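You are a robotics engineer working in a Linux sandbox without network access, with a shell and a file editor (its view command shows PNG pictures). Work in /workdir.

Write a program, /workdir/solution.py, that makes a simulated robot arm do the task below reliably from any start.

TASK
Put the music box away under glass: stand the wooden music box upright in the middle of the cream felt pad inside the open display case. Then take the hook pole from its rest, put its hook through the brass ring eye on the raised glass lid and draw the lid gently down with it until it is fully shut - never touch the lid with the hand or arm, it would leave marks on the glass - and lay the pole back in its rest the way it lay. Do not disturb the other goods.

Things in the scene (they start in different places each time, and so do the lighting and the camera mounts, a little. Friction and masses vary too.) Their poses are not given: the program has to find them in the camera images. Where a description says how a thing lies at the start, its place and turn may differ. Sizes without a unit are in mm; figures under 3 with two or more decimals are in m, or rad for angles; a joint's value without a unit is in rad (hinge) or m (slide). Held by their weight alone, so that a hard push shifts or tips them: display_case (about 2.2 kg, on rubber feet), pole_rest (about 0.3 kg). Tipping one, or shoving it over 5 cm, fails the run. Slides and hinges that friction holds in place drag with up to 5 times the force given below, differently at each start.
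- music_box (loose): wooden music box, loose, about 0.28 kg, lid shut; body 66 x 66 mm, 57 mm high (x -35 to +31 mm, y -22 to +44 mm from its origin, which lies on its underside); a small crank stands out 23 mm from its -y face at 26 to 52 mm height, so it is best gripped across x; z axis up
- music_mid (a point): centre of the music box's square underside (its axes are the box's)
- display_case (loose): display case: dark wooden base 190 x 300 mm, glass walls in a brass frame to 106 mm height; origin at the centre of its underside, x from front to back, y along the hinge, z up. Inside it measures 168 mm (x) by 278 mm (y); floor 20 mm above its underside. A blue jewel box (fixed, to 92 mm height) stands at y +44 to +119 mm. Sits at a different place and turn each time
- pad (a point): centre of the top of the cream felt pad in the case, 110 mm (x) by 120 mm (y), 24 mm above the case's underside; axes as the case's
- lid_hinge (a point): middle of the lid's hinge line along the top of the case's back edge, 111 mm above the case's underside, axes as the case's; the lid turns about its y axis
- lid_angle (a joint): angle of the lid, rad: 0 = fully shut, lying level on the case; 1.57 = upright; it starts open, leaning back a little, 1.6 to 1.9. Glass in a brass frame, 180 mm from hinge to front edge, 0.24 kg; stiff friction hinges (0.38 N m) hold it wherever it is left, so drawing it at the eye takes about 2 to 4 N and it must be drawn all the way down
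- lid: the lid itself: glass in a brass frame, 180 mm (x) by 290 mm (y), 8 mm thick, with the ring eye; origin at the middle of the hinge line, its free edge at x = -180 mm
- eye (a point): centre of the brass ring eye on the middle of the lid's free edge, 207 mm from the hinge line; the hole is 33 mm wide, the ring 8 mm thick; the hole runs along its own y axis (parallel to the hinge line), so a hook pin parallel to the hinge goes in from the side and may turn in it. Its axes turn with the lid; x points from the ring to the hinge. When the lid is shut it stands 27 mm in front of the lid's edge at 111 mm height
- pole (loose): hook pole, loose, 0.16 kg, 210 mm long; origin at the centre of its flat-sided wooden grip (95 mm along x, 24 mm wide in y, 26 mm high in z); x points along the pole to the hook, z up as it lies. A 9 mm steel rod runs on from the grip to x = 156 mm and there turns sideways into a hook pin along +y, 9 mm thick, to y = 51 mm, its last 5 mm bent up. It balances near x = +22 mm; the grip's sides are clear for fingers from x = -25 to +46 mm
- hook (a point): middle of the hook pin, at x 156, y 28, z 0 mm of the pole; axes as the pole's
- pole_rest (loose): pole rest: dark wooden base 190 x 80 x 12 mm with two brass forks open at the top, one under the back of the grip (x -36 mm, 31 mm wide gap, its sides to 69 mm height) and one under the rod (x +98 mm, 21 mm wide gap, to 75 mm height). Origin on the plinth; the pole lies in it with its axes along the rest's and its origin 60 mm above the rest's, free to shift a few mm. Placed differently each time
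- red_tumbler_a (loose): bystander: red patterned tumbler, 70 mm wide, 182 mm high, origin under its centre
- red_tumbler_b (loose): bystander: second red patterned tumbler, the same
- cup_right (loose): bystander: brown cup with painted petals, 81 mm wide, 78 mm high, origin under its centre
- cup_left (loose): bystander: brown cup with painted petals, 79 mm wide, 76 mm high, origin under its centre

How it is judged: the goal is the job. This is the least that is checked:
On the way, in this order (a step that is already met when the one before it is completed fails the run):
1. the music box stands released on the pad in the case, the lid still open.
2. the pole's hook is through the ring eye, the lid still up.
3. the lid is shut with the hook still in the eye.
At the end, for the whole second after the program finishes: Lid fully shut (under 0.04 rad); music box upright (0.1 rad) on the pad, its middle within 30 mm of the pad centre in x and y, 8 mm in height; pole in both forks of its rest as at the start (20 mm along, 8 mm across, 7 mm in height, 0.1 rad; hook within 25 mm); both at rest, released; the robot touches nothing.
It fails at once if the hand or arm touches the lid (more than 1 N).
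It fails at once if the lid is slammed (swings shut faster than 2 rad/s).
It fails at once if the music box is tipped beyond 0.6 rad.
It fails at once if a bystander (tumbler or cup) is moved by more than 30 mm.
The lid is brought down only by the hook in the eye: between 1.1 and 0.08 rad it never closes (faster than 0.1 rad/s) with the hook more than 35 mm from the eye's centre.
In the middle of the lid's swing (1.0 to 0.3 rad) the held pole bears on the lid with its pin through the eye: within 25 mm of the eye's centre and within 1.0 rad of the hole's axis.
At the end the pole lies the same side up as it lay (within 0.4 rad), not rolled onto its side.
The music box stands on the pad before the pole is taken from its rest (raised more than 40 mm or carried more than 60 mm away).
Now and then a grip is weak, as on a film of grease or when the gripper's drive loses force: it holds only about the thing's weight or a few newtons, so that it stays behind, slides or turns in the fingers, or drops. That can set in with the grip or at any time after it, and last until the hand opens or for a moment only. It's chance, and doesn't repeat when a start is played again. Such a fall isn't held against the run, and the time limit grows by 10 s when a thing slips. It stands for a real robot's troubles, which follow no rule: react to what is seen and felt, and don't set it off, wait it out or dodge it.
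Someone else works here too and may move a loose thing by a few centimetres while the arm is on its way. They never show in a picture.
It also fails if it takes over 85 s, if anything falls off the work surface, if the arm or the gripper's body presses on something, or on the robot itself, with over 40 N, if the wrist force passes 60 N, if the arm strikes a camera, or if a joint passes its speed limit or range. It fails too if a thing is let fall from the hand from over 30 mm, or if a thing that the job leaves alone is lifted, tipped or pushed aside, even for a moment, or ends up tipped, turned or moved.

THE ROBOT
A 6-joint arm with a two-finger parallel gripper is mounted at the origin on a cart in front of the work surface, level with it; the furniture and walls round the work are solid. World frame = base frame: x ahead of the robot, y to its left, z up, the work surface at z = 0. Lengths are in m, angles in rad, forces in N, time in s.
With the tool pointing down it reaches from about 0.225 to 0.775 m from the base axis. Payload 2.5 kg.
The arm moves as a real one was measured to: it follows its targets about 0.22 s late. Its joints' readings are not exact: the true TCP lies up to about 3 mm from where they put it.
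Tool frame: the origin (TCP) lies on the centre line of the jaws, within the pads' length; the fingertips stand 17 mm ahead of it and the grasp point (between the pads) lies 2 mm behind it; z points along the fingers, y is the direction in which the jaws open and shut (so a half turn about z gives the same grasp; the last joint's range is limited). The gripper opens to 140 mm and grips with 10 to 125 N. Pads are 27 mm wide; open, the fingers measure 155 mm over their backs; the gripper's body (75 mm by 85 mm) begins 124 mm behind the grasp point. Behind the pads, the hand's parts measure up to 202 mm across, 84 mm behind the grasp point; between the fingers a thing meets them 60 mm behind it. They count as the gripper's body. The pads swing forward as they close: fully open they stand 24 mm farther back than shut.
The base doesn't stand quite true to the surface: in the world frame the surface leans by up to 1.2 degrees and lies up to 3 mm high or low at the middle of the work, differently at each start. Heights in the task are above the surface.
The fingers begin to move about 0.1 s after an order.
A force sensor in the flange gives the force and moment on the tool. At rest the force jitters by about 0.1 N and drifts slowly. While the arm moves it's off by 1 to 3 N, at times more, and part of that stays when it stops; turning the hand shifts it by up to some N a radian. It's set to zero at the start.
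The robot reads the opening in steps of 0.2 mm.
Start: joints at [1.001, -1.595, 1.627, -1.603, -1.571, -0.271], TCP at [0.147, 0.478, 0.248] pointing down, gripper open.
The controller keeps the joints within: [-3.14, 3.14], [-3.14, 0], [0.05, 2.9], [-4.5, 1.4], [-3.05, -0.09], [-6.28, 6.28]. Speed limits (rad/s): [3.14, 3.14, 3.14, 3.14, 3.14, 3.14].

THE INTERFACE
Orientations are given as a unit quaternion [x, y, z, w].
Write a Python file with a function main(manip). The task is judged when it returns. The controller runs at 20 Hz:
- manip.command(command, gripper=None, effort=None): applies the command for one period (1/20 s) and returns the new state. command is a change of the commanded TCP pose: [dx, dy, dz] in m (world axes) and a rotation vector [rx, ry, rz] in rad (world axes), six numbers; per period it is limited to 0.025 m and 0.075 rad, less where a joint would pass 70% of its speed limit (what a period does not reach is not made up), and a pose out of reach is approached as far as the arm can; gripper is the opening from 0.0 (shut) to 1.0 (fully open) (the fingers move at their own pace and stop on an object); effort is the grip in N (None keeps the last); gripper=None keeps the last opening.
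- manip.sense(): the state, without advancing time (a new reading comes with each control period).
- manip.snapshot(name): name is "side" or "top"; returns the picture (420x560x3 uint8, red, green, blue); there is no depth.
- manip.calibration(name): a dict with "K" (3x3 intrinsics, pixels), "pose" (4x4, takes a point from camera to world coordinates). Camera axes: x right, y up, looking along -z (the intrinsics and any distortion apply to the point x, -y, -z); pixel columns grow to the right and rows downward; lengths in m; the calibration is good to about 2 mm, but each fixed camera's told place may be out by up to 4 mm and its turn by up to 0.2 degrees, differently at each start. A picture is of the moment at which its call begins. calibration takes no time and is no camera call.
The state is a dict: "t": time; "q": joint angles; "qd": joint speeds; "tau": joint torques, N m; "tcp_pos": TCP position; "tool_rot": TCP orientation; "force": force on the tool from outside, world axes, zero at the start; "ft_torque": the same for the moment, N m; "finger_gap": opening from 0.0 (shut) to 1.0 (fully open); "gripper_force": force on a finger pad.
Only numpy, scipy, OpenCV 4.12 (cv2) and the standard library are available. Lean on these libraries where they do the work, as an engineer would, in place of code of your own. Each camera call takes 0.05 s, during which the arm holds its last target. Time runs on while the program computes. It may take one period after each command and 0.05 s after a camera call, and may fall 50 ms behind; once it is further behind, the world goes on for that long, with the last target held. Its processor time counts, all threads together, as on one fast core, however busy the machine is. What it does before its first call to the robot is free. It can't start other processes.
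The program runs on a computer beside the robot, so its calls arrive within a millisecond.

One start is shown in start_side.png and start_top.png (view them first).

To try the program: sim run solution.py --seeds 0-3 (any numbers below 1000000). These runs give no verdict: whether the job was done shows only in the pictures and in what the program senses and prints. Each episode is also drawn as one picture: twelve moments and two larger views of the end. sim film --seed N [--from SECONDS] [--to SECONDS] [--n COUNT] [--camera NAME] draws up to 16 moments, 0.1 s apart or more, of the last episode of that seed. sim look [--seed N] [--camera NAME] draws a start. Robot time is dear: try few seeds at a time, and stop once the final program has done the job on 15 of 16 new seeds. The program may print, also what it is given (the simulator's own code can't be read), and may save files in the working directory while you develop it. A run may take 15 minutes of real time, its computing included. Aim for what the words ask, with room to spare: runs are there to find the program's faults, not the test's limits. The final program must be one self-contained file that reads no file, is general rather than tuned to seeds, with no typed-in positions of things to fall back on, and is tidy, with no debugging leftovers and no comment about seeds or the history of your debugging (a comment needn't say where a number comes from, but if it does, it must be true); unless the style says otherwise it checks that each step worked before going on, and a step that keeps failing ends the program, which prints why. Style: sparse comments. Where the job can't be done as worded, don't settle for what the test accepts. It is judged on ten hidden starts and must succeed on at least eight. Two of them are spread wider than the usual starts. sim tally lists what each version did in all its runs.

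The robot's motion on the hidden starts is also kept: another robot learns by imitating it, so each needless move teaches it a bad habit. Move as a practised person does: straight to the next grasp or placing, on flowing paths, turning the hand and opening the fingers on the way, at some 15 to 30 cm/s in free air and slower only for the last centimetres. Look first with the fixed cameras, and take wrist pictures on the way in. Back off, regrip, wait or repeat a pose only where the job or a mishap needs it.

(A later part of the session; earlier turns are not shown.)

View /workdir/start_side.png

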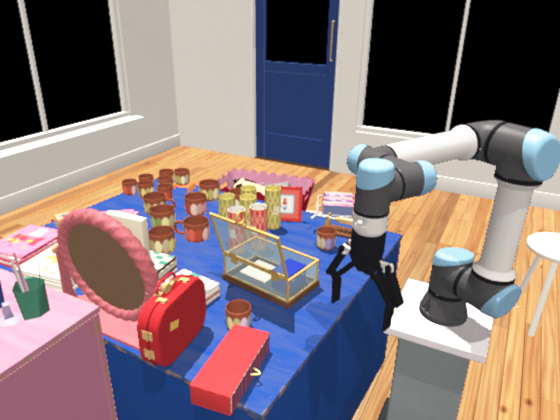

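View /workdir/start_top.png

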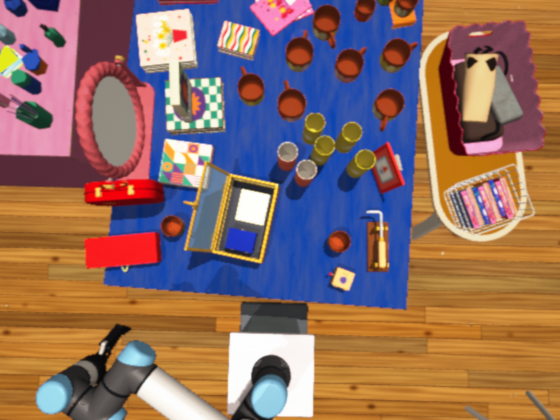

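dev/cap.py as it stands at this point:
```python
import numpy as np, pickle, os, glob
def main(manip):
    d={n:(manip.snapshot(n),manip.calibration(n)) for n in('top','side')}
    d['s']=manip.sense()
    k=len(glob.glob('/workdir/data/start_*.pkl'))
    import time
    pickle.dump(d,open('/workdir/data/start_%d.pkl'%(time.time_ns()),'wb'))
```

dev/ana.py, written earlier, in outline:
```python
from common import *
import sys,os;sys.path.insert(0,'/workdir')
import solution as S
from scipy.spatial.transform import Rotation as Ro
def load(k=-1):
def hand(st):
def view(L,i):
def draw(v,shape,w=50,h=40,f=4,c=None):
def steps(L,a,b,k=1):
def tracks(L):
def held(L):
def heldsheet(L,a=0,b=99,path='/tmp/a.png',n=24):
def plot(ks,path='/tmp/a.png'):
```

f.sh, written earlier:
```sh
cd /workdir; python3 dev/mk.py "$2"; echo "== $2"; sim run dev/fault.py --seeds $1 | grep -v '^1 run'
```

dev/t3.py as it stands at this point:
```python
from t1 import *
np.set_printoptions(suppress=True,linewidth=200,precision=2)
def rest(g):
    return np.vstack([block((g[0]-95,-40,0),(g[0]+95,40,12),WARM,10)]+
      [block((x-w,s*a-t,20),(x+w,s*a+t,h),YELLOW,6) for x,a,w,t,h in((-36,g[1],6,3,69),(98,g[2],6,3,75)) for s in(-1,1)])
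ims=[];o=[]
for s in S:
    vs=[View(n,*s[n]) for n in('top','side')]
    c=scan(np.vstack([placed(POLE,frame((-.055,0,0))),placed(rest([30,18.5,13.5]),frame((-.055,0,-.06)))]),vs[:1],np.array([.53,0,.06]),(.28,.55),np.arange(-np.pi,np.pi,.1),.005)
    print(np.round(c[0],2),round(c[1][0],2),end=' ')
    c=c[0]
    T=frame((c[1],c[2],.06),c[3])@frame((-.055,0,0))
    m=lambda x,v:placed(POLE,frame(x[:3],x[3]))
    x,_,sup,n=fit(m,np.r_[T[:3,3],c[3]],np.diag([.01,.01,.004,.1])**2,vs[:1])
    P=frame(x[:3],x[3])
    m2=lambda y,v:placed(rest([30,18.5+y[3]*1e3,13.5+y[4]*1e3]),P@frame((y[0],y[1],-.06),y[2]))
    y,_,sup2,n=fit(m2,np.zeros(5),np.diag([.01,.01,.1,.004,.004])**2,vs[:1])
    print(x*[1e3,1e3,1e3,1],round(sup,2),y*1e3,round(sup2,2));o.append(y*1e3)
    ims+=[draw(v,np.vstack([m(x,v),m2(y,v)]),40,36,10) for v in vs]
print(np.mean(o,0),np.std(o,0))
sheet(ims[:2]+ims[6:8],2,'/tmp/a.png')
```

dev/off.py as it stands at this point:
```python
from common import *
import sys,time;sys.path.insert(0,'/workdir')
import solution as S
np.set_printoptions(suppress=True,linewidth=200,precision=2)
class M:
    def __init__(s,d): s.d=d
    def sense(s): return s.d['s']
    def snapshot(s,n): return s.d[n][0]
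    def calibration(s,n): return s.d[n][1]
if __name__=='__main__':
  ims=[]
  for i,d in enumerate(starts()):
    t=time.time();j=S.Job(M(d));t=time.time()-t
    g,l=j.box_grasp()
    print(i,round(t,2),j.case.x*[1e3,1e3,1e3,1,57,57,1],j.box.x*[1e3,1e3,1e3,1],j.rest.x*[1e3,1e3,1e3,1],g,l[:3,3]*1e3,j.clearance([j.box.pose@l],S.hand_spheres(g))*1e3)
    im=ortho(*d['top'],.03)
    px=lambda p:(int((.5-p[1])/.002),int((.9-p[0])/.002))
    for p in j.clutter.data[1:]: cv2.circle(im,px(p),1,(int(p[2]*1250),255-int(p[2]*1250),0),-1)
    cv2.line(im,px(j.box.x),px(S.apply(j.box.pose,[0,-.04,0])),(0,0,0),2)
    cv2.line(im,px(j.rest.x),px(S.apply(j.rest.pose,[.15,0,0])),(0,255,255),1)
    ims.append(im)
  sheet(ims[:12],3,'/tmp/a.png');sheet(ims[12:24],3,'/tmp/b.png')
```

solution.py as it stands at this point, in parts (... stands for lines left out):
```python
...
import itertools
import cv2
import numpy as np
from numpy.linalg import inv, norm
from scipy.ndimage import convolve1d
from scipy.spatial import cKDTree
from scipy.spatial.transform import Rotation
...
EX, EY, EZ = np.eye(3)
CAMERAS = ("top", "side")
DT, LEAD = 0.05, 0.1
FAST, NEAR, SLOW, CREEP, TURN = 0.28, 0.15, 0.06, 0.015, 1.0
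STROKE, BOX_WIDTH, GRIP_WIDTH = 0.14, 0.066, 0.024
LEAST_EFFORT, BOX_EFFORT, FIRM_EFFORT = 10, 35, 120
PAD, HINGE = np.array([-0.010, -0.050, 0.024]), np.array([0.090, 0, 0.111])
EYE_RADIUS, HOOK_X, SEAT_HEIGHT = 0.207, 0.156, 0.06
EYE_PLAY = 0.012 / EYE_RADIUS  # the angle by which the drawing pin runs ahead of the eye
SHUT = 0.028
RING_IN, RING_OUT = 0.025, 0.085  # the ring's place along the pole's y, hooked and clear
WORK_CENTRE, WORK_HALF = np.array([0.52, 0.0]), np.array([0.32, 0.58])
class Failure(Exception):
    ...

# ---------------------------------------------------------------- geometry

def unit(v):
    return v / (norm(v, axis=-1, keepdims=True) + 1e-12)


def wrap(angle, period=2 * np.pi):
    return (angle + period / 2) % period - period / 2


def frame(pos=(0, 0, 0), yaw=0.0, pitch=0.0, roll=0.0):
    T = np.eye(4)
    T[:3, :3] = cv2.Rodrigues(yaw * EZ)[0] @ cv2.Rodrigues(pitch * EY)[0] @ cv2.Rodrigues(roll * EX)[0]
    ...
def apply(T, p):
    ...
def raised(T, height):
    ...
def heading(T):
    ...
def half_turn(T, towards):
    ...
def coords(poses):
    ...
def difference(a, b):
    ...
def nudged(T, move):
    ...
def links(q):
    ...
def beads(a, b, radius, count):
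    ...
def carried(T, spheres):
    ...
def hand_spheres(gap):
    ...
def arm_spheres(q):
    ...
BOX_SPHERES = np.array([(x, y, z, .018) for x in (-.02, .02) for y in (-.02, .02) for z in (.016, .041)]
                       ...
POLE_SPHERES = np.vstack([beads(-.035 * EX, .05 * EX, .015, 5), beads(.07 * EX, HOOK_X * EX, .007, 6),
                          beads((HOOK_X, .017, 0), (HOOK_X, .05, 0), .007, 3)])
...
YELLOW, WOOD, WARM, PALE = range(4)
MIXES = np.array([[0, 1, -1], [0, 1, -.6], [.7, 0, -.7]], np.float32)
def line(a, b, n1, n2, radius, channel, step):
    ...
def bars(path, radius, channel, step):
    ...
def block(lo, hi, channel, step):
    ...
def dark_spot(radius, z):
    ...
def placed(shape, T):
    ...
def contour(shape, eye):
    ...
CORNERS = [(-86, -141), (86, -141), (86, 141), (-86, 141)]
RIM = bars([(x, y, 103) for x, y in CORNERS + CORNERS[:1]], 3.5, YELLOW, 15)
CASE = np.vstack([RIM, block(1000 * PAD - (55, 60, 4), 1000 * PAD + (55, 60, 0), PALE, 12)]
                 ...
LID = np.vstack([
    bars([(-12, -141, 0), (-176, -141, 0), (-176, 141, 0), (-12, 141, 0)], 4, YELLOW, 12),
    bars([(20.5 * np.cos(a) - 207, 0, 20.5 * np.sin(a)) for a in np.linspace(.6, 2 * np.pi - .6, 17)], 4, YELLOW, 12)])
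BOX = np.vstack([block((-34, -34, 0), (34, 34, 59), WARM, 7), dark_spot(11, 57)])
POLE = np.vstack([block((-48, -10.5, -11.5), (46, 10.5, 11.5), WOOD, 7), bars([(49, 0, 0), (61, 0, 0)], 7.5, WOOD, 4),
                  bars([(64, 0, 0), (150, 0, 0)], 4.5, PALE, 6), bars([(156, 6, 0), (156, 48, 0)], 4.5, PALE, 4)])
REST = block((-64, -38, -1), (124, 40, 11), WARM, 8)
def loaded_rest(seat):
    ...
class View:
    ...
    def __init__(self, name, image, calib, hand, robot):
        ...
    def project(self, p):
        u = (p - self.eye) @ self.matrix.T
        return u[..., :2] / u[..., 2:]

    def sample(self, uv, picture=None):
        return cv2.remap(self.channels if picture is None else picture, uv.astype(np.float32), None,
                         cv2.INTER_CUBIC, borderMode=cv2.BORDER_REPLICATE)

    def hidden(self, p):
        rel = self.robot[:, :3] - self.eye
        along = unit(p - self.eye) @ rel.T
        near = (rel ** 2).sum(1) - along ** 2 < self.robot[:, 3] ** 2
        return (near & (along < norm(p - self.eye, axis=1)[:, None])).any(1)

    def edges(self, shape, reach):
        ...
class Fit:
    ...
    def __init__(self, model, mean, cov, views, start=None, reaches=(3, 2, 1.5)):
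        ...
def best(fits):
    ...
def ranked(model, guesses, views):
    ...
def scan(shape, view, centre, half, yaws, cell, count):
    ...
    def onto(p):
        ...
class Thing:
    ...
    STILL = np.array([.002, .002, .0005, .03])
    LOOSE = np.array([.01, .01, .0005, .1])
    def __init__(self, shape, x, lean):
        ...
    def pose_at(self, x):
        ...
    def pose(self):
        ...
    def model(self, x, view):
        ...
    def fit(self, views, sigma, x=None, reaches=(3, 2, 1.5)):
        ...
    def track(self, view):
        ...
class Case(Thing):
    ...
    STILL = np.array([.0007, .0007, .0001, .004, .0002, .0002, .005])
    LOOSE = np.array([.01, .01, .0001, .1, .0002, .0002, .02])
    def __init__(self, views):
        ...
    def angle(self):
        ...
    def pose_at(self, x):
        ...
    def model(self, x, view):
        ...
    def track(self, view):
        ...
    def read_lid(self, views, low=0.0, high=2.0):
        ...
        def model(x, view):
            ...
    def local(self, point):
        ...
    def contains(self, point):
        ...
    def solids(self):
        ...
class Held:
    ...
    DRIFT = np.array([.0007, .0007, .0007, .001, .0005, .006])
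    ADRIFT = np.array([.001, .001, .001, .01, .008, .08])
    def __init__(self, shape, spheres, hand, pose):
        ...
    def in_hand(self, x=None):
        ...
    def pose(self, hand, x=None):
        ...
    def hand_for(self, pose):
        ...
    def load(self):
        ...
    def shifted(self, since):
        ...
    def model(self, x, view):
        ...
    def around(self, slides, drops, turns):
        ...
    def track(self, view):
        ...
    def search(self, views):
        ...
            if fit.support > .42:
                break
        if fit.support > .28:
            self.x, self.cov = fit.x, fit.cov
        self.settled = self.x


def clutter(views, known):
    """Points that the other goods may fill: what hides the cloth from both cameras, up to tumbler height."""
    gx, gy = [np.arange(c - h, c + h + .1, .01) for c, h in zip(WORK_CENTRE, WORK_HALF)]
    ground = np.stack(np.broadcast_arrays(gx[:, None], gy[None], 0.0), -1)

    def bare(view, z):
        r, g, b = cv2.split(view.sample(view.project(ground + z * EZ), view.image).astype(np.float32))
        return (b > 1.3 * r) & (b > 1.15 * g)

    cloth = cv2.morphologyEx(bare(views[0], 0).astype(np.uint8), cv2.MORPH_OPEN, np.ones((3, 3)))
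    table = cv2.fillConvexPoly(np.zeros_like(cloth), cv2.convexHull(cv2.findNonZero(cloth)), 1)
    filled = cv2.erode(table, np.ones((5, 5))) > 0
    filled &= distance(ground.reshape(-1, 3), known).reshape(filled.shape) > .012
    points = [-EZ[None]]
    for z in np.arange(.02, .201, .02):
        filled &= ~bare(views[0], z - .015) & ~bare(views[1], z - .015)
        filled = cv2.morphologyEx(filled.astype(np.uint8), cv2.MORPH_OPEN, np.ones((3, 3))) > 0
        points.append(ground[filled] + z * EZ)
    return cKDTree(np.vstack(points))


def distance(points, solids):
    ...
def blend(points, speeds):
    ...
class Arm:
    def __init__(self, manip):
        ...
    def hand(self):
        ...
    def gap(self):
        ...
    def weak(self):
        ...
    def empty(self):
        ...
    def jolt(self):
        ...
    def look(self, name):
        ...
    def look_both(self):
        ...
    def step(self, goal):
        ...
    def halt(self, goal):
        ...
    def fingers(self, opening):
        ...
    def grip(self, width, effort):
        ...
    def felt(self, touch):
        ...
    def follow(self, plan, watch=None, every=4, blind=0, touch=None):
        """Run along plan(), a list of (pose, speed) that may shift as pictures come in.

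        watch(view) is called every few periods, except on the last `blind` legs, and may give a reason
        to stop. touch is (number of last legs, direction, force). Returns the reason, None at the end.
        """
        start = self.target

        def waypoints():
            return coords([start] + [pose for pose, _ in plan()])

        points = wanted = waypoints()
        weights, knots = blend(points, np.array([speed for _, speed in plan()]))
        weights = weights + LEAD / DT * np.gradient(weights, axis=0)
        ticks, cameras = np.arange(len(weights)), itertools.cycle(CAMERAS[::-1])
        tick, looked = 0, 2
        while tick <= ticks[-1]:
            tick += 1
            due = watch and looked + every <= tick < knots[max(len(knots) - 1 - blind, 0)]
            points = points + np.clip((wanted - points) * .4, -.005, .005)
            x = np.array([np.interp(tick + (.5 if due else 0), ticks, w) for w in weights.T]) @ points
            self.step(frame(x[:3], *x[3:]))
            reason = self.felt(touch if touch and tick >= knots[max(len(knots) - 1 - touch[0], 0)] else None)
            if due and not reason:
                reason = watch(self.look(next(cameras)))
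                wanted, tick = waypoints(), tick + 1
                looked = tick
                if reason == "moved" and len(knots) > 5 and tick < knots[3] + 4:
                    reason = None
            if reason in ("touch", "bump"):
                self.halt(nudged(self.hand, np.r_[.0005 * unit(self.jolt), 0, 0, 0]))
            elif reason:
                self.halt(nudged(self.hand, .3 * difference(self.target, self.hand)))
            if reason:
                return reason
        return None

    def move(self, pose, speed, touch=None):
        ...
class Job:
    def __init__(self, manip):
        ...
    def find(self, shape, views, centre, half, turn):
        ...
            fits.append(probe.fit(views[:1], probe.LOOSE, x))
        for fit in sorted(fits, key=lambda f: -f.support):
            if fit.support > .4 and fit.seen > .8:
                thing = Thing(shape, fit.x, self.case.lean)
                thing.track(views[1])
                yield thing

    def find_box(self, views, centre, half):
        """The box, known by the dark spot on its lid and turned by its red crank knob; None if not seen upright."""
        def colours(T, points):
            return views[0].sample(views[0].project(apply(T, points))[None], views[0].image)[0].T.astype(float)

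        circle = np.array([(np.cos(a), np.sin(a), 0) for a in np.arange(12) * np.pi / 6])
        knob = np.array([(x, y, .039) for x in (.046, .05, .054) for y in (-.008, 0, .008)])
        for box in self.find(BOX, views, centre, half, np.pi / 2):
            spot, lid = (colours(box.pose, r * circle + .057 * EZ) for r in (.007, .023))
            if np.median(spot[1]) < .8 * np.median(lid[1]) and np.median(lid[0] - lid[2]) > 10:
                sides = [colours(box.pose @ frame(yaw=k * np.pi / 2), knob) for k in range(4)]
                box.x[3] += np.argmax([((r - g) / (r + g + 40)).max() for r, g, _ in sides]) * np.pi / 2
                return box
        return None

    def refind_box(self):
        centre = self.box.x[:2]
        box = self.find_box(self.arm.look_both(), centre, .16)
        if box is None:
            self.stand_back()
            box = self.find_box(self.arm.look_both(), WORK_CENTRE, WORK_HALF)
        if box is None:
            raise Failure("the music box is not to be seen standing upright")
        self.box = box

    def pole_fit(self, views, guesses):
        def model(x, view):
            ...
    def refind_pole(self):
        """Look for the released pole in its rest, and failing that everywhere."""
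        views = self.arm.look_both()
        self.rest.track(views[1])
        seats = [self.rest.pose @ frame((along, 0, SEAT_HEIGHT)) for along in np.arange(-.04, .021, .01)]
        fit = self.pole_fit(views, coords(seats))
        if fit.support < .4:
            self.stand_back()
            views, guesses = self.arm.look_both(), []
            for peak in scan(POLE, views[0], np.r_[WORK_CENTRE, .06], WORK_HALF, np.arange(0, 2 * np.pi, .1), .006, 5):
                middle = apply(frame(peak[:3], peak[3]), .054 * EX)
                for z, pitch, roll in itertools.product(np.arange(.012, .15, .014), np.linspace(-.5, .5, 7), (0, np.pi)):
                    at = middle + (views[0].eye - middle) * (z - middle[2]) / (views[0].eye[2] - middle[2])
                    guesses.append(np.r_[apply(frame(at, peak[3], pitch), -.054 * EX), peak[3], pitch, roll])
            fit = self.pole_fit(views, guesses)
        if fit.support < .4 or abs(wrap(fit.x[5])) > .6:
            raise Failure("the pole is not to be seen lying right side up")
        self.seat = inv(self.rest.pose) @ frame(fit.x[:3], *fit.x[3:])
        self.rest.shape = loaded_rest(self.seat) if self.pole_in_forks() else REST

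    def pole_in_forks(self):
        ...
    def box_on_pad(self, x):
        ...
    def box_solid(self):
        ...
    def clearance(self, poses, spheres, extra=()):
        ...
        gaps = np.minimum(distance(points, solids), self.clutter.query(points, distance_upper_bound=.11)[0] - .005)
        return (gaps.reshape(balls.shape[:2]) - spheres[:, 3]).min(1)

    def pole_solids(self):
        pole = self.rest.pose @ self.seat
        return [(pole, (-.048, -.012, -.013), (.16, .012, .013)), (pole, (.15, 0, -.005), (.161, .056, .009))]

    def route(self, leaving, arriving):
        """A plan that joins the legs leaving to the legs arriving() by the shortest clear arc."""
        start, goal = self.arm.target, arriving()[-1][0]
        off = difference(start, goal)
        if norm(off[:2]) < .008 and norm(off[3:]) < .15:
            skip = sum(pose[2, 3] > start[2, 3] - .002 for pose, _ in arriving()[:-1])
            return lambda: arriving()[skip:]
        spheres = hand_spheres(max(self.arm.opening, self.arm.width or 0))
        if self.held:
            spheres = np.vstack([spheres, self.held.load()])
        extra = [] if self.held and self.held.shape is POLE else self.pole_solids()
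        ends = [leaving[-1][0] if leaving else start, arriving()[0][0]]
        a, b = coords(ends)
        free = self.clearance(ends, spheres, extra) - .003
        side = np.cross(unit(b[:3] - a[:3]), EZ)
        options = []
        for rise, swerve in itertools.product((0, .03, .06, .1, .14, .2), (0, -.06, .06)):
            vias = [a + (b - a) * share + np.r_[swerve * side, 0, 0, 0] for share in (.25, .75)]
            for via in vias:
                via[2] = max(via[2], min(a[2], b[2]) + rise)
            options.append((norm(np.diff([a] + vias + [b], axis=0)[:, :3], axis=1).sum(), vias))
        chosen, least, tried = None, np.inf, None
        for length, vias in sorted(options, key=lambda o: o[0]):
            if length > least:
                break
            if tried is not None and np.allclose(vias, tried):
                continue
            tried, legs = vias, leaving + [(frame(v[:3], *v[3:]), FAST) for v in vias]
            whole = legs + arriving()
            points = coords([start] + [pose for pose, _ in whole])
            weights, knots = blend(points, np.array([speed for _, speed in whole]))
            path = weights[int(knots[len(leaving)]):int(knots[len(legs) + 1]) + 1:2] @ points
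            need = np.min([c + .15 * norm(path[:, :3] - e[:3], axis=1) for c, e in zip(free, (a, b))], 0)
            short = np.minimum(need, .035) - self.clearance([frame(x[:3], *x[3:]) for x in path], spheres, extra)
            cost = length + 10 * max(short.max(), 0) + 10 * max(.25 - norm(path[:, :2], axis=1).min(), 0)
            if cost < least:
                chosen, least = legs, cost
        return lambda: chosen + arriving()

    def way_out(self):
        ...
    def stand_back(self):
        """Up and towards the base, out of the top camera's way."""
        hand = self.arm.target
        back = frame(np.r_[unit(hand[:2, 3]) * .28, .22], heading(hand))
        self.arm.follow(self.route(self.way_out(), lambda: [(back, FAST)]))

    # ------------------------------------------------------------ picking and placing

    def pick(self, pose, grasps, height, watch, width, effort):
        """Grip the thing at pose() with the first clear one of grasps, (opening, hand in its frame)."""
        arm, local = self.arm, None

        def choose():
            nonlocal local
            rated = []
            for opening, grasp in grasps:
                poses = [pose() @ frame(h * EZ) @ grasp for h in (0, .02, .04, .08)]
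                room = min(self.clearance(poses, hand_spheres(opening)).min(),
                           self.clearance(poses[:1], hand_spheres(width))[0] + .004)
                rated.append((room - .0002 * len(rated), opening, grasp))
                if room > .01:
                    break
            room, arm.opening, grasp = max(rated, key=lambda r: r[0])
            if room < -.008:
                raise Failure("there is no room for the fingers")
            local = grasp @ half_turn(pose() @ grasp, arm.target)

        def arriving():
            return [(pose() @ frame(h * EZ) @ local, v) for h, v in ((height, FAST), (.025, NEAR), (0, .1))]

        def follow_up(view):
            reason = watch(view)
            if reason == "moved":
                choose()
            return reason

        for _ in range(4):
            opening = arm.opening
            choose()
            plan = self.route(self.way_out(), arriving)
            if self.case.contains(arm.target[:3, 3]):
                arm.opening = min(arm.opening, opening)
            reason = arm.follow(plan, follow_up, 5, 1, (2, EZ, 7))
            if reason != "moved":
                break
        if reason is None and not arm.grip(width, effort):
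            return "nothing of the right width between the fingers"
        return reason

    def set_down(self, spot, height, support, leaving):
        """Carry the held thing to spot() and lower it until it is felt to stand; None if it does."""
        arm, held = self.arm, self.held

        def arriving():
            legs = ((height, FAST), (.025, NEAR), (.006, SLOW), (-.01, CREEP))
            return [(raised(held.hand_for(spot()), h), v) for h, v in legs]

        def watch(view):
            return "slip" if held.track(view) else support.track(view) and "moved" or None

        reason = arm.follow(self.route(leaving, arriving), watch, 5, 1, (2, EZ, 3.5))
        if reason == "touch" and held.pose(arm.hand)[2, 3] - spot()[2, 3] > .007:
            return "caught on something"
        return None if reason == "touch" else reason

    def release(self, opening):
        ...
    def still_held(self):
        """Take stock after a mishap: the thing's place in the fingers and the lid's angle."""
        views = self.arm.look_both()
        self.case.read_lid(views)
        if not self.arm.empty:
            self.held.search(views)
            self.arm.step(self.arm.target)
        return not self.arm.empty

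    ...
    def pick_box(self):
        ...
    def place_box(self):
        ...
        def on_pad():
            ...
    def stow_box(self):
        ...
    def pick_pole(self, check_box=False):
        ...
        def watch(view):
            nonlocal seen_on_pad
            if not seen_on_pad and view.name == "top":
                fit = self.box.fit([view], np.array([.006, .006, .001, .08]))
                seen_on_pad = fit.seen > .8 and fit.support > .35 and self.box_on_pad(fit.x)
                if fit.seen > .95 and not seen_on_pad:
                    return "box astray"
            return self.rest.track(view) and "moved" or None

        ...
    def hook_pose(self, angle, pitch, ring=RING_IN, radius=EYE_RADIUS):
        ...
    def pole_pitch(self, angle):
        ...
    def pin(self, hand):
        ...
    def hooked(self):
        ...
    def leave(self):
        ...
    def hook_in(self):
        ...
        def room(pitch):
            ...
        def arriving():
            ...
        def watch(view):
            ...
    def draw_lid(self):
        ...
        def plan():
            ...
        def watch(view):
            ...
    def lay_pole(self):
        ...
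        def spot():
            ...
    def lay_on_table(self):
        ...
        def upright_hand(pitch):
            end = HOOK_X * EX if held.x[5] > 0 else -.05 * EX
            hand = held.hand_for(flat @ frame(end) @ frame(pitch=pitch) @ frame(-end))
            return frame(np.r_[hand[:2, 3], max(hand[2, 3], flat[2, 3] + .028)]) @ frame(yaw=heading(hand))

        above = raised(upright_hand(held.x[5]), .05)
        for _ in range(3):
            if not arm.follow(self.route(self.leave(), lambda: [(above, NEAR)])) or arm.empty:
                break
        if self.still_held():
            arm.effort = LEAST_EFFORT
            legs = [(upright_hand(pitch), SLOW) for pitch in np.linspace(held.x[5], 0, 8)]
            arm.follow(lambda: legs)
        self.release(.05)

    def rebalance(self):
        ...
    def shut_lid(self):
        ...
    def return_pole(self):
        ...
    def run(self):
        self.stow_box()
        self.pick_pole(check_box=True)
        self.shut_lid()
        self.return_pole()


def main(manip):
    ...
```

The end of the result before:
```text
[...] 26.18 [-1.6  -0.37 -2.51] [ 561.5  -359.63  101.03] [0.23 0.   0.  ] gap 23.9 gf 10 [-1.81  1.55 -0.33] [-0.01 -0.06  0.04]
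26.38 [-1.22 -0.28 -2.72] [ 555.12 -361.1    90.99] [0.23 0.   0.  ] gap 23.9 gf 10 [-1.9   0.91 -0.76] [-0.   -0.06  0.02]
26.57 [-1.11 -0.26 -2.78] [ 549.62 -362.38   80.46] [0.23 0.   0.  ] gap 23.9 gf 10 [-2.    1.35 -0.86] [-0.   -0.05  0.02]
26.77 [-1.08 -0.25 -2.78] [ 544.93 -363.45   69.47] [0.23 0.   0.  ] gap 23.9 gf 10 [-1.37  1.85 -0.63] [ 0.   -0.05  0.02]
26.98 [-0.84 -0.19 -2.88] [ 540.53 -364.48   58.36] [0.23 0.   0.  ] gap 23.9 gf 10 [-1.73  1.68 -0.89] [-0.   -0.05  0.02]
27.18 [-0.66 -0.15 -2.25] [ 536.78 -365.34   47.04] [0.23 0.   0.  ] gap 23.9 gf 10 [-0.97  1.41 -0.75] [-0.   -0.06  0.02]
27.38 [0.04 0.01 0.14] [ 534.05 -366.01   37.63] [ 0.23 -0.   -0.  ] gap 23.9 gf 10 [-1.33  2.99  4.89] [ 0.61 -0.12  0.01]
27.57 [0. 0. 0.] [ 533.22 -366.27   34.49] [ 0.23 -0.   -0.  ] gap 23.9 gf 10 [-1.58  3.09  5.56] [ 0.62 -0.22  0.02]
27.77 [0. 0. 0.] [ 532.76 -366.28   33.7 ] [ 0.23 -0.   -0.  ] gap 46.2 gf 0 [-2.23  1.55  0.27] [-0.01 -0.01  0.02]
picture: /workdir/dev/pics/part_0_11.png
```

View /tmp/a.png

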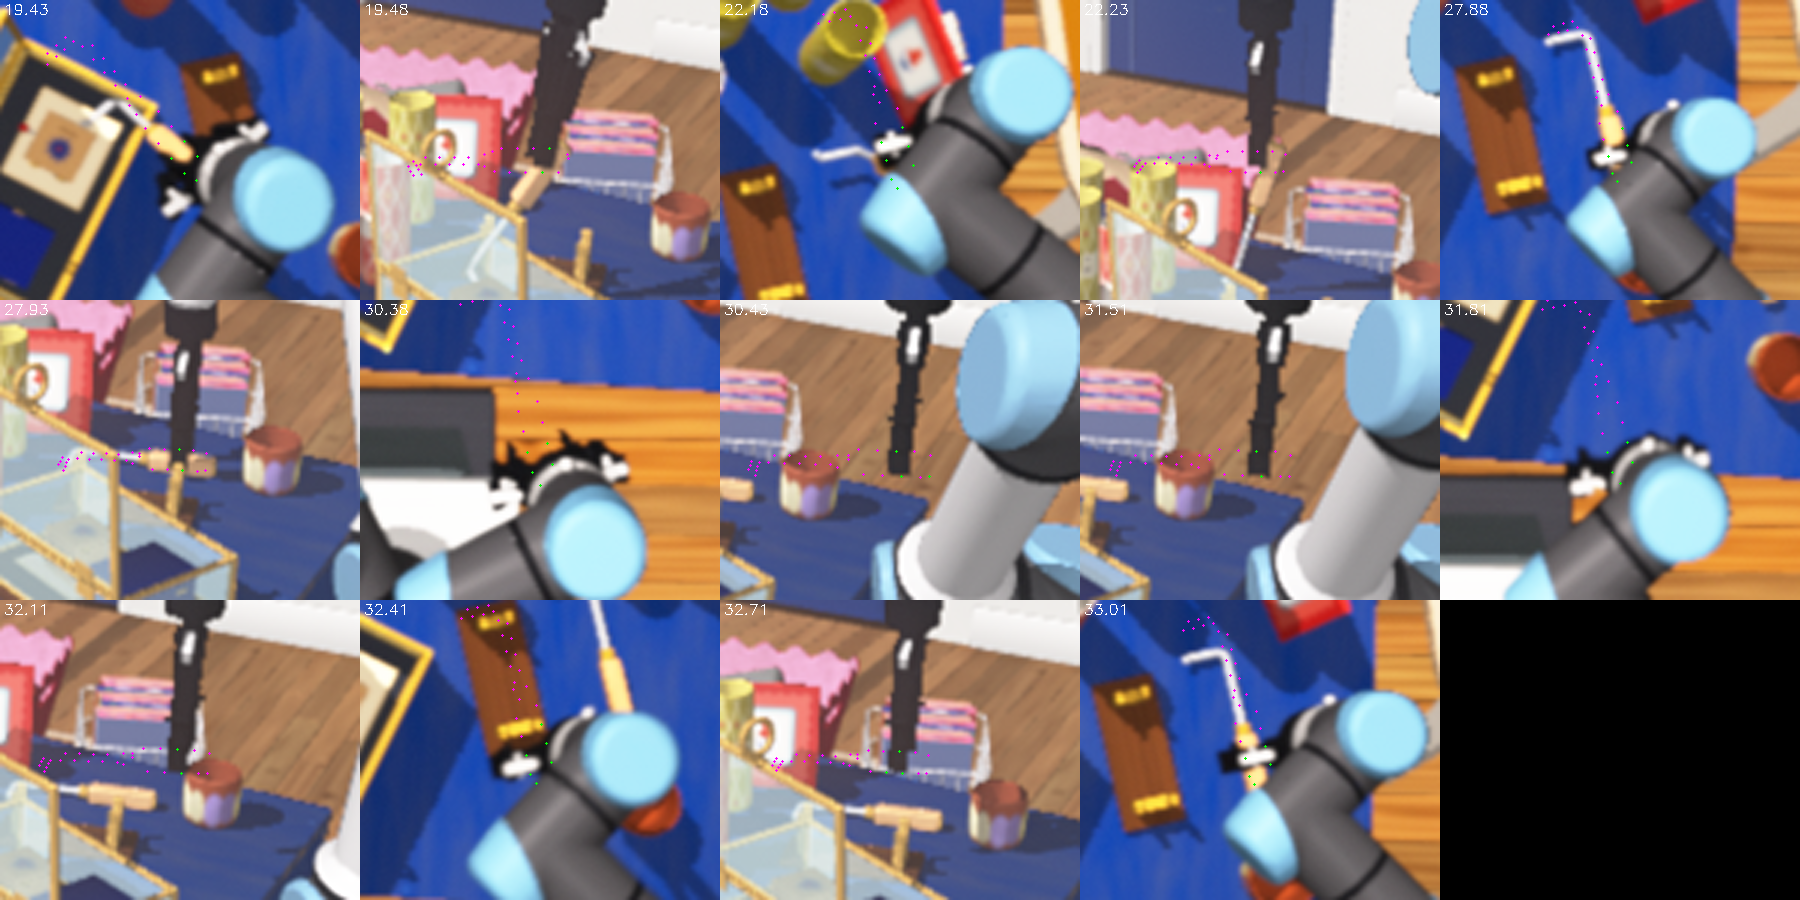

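```bash
cd /workdir; python3 - <<'E'
s=open('solution.py').read()
def rep(a,b,n=1):
    global s
    assert s.count(a)>=1,a
    s=s.replace(a,b)
rep('''def wrap(angle, period=2 * np.pi):
    return (angle + period / 2) % period - period / 2''','''def wrap(angle):
    return (angle + np.pi) % (2 * np.pi) - np.pi''')
rep('''        weights, knots = blend(points, np.array([speed for _, speed in plan()]))
''','''        speeds = np.array([speed for _, speed in plan()])
        weights, knots = blend(points, speeds)
        steerable = max(knots[1:][speeds == FAST], default=0) - 4
''')
rep('''reason == "moved" and len(knots) > 5 and tick < knots[3] + 4:''','''reason == "moved" and tick < steerable:''')
a=s.index("    def pick(self");b=s.index("    def set_down(")
s=s[:a]+'''    def choose_grasp(self, pose, grasps, width):
        """The first of grasps, each (opening, hand in the thing's frame), that has room; else the roomiest."""
        rated = []
        for opening, grasp in grasps:
            poses = [pose @ frame(h * EZ) @ grasp for h in (0, .02, .04, .08)]
            room = min(self.clearance(poses, hand_spheres(opening)).min(),
                       self.clearance(poses[:1], hand_spheres(width))[0] + .004)
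            rated.append((room - .0002 * len(rated), opening, grasp))
            if room > .01:
                break
        room, opening, grasp = max(rated, key=lambda r: r[0])
        if room < -.012:
            raise Failure("there is no room for the fingers")
        return opening, grasp @ half_turn(pose @ grasp, self.arm.target)

    def pick(self, pose, grasps, height, watch, width, effort):
        """Come down on the thing at pose() from height and grip it; None if it is gripped."""
        arm = self.arm

        def arriving():
            return [(pose() @ frame(h * EZ) @ grasp, v) for h, v in ((height, FAST), (.025, NEAR), (0, .1))]

        def follow_up(view):
            nonlocal opening, grasp
            reason = watch(view)
            if reason == "moved":
                opening, grasp = self.choose_grasp(pose(), grasps, width)
            if not leaving or norm(view.hand[:3, 3] - start) > .05:
                arm.opening = opening
            return reason

        for _ in range(4):
            opening, grasp = self.choose_grasp(pose(), grasps, width)
            leaving, start = self.way_out(), arm.target[:3, 3]
            if not leaving:
                arm.opening = opening
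            reason = arm.follow(self.route(leaving, arriving, opening), follow_up, 5, 1, (2, EZ, 7))
            if reason != "moved":
                break
        if reason is None and not arm.grip(width, effort):
            return "nothing of the right width between the fingers"
        return reason

'''+s[b:]
rep("def route(self, leaving, arriving):","def route(self, leaving, arriving, opening=0.0):")
rep("hand_spheres(max(self.arm.opening, self.arm.width or 0))","hand_spheres(max(opening, self.arm.opening, self.arm.width or 0))")
# spot test shared
rep('''    def hidden(self, p):''','''    def colours(self, points):
        return self.sample(self.project(points)[None], self.image)[0].T.astype(float)

    def hidden(self, p):''')
a=s.index("    def find_box(self");b=s.index("    def refind_box(")
s=s[:a]+'''    def find_box(self, views, centre, half):
        """The upright box, turned towards its red crank knob; None if it is not seen."""
        knob = [(x, y, .039) for x in (.046, .05, .054) for y in (-.008, 0, .008)]
        for box in self.find(BOX, views, centre, half, np.pi / 2):
            if shows_box_lid(views[0], box.pose):
                sides = [views[0].colours(apply(box.pose @ frame(yaw=k * np.pi / 2), knob)) for k in range(4)]
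                box.x[3] += np.argmax([((r - g) / (r + g + 40)).max() for r, g, _ in sides]) * np.pi / 2
                return box
        return None

'''+s[b:]
rep('''def clutter(views''','''def shows_box_lid(view, pose):
    """Whether a blue spot on light wood is where the upright box has one."""
    circle = np.array([(np.cos(a), np.sin(a), 0) for a in np.arange(12) * np.pi / 6])
    spot, wood = (view.colours(apply(pose, r * circle + .057 * EZ)) for r in (.007, .023))
    return np.median(spot[2] - spot[1]) > 5 and np.median(wood[0] - wood[2]) > 10


def clutter(views''')
rep('''                seen_on_pad = fit.seen > .8 and fit.support > .35 and self.box_on_pad(fit.x)
''','''                seen_on_pad = fit.seen > .8 and shows_box_lid(view, self.box.pose_at(fit.x)) and self.box_on_pad(fit.x)
''')
rep('''        seats = [self.rest.pose @ frame((along, 0, SEAT_HEIGHT)) for along in np.arange(-.04, .021, .01)]
''','''        self.case.read_lid(views)
        seats = [self.rest.pose @ seat @ frame(along * EX)
                 for seat in (frame(SEAT_HEIGHT * EZ), self.seat) for along in np.arange(-.04, .031, .01)]
''')
rep('''"""Look for the released pole in its rest, and failing that everywhere."""''','''"""Look for the released pole where it was put, and failing that everywhere."""''')
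rep('''            arm.follow(lambda: legs)
        self.release(.05)
''','''            arm.follow(lambda: legs)
        self.seat = inv(self.rest.pose) @ raised(flat, .011)
        self.release(.05)
''')
rep('''        self.shut_lid()
        self.return_pole()
''','''        for _ in range(2):
            self.shut_lid()
            self.return_pole()
            if self.case.angle < SHUT + .007:
                return
            print("the lid has come open")
        raise Failure("the lid does not stay shut")
''')
open('solution.py','w').write(s)
E
sim run dev/cap.py --seeds 100-139 | tail -1
cd dev; cat > dry.py <<'E'
# kinematic dry run on saved first pictures: no physics, vision frozen after the first look
from ana import *
import time
class K:
    def __init__(s,d):
        s.d=d;s.q=d['s']['q'].copy();s.qc=s.q.copy();s.T=hand(d['s']);s.t=0;s.g=1;s.log=[];s.job=None;s.w=0;s.e=0;s.hist=[s.q.copy()]*2
    def fk(s,q): return S.links(q)[-1]@S.frame((0,0,.2268))@S.frame(yaw=np.pi/2)@np.diag([1,-1,-1,1])
    def sense(s):
        H=s.fk(s.q);return dict(t=s.t,q=s.q.copy(),tcp_pos=H[:3,3],tool_rot=Ro.from_matrix(H[:3,:3]*[1,-1,-1]).as_quat(),force=np.zeros(3),finger_gap=s.g,gripper_force=s.e)
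    def snapshot(s,n): s.adv();return s.d[n][0]
    def calibration(s,n): return s.d[n][1]
    def adv(s):
        s.hist.append(s.qc.copy());s.q+=.345*(s.hist[-3]-s.q);s.t+=.05
    def command(s,c,g,e):
        s.T=S.nudged(s.T,c)
        for _ in range(2):
            H=s.fk(s.qc);f=S.links(s.qc)[:6];J=np.c_[np.cross(f[:,:3,2],H[:3,3]-f[:,:3,3]),f[:,:3,2]].T
            s.qc=s.qc+np.linalg.solve(J,S.difference(s.T,H))
        s.adv();s.g=max(g,s.w/.14);s.e=e
        j=s.job;H=s.fk(s.q);sp=S.hand_spheres(s.g*.14);b=S.carried(H,sp);arm=S.arm_spheres(s.q)
        if s.phase=='draw_lid': j.case.x[6]=max(0,min(j.case.x[6],j.pin(H)[0]+S.EYE_PLAY))
        al=np.vstack([b,arm]);lid=(S.distance(al[:,:3],j.case.solids()[-2:])-al[:,3]).min()
        if j.held: al=np.vstack([al,S.carried(H,j.held.load())])
        cl=(j.clutter.query(al[:,:3])[0]-al[:,3]).min()
        wall=(S.distance(al[:,:3],j.case.solids()[:4]+j.case.solids()[5:6])-al[:,3]).min()
        s.log.append((s.phase,lid,cl,wall,s.q.copy(),H[:3,3]))
        return s.sense()
tr=S.Thing.track
ims=[]
for i,d in enumerate(starts()):
    S.Thing.track=tr;m=K(d);m.T=m.fk(m.q);assert np.abs(S.difference(m.T,hand(d['s']))).max()<.003
    try:
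        j=m.job=S.Job(m);x=(j.case.x.copy(),j.box.x.copy(),j.rest.x.copy())
        im=ortho(*d['top'],.03);px=lambda p:(int((.5-p[1])/.002),int((.9-p[0])/.002))
        cv2.line(im,px(j.box.x),px(S.apply(j.box.pose,[.04,0,0])),(0,0,0),2);cv2.line(im,px(j.rest.x),px(S.apply(j.rest.pose,[.15,0,0])),(0,255,255),1)
        cv2.circle(im,px(S.apply(j.case.pose,S.PAD)),3,(255,0,0),-1);cv2.putText(im,str(i),(5,340),0,.7,(255,255,255),2)
        S.Thing.track=lambda s,v:False;S.Held.track=lambda s,v:False;S.Case.read_lid=lambda *a:True
        for m.phase,m.w in(('pick_box',.065),('place_box',.065),('pick_pole',.02),('hook_in',.02),('draw_lid',.02),('lay_pole',.02)): r=getattr(j,m.phase)();assert r in(None,True),r
    except Exception as e: print(i,'FAIL',repr(e));continue
    for a,b in zip(m.log,m.log[1:]): cv2.line(im,px(a[5]),px(b[5]),(0,255,0),1)
    ims.append(im)
    o=''
    for k in(1,2,3):
        w=min(m.log,key=lambda r:r[k]);o+=' %3.0f %-9s'%(w[k]*1e3,w[0])
    q=np.array([r[4] for r in m.log])
    print(i,'%.1f'%m.t,o,j.end_pitch,'q3',q[:,2].min().round(2),q[:,2].max().round(2),'q5',q[:,4].min().round(2),q[:,4].max().round(2),'q6',q[:,5].min().round(1),q[:,5].max().round(1),x[0][[0,1,3,6]])
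sheet(ims[24:44],4,'/tmp/a.png');sheet(ims[44:],4,'/tmp/b.png')
E
OMP_NUM_THREADS=1 python3 dry.py
```

View /tmp/a.png

View /tmp/b.png

```text
40 run
Traceback (most recent call last):
  File "/workdir/dev/dry.py", line 31, in <module>
    S.Thing.track=tr;m=K(d);m.T=m.fk(m.q);assert np.abs(S.difference(m.T,hand(d['s']))).max()<.003
                                                 ^^^^^^^^^^^^^^^^^^^^^^^^^^^^^^^^^^^^^^^^^^^^^^^^^
AssertionError
```

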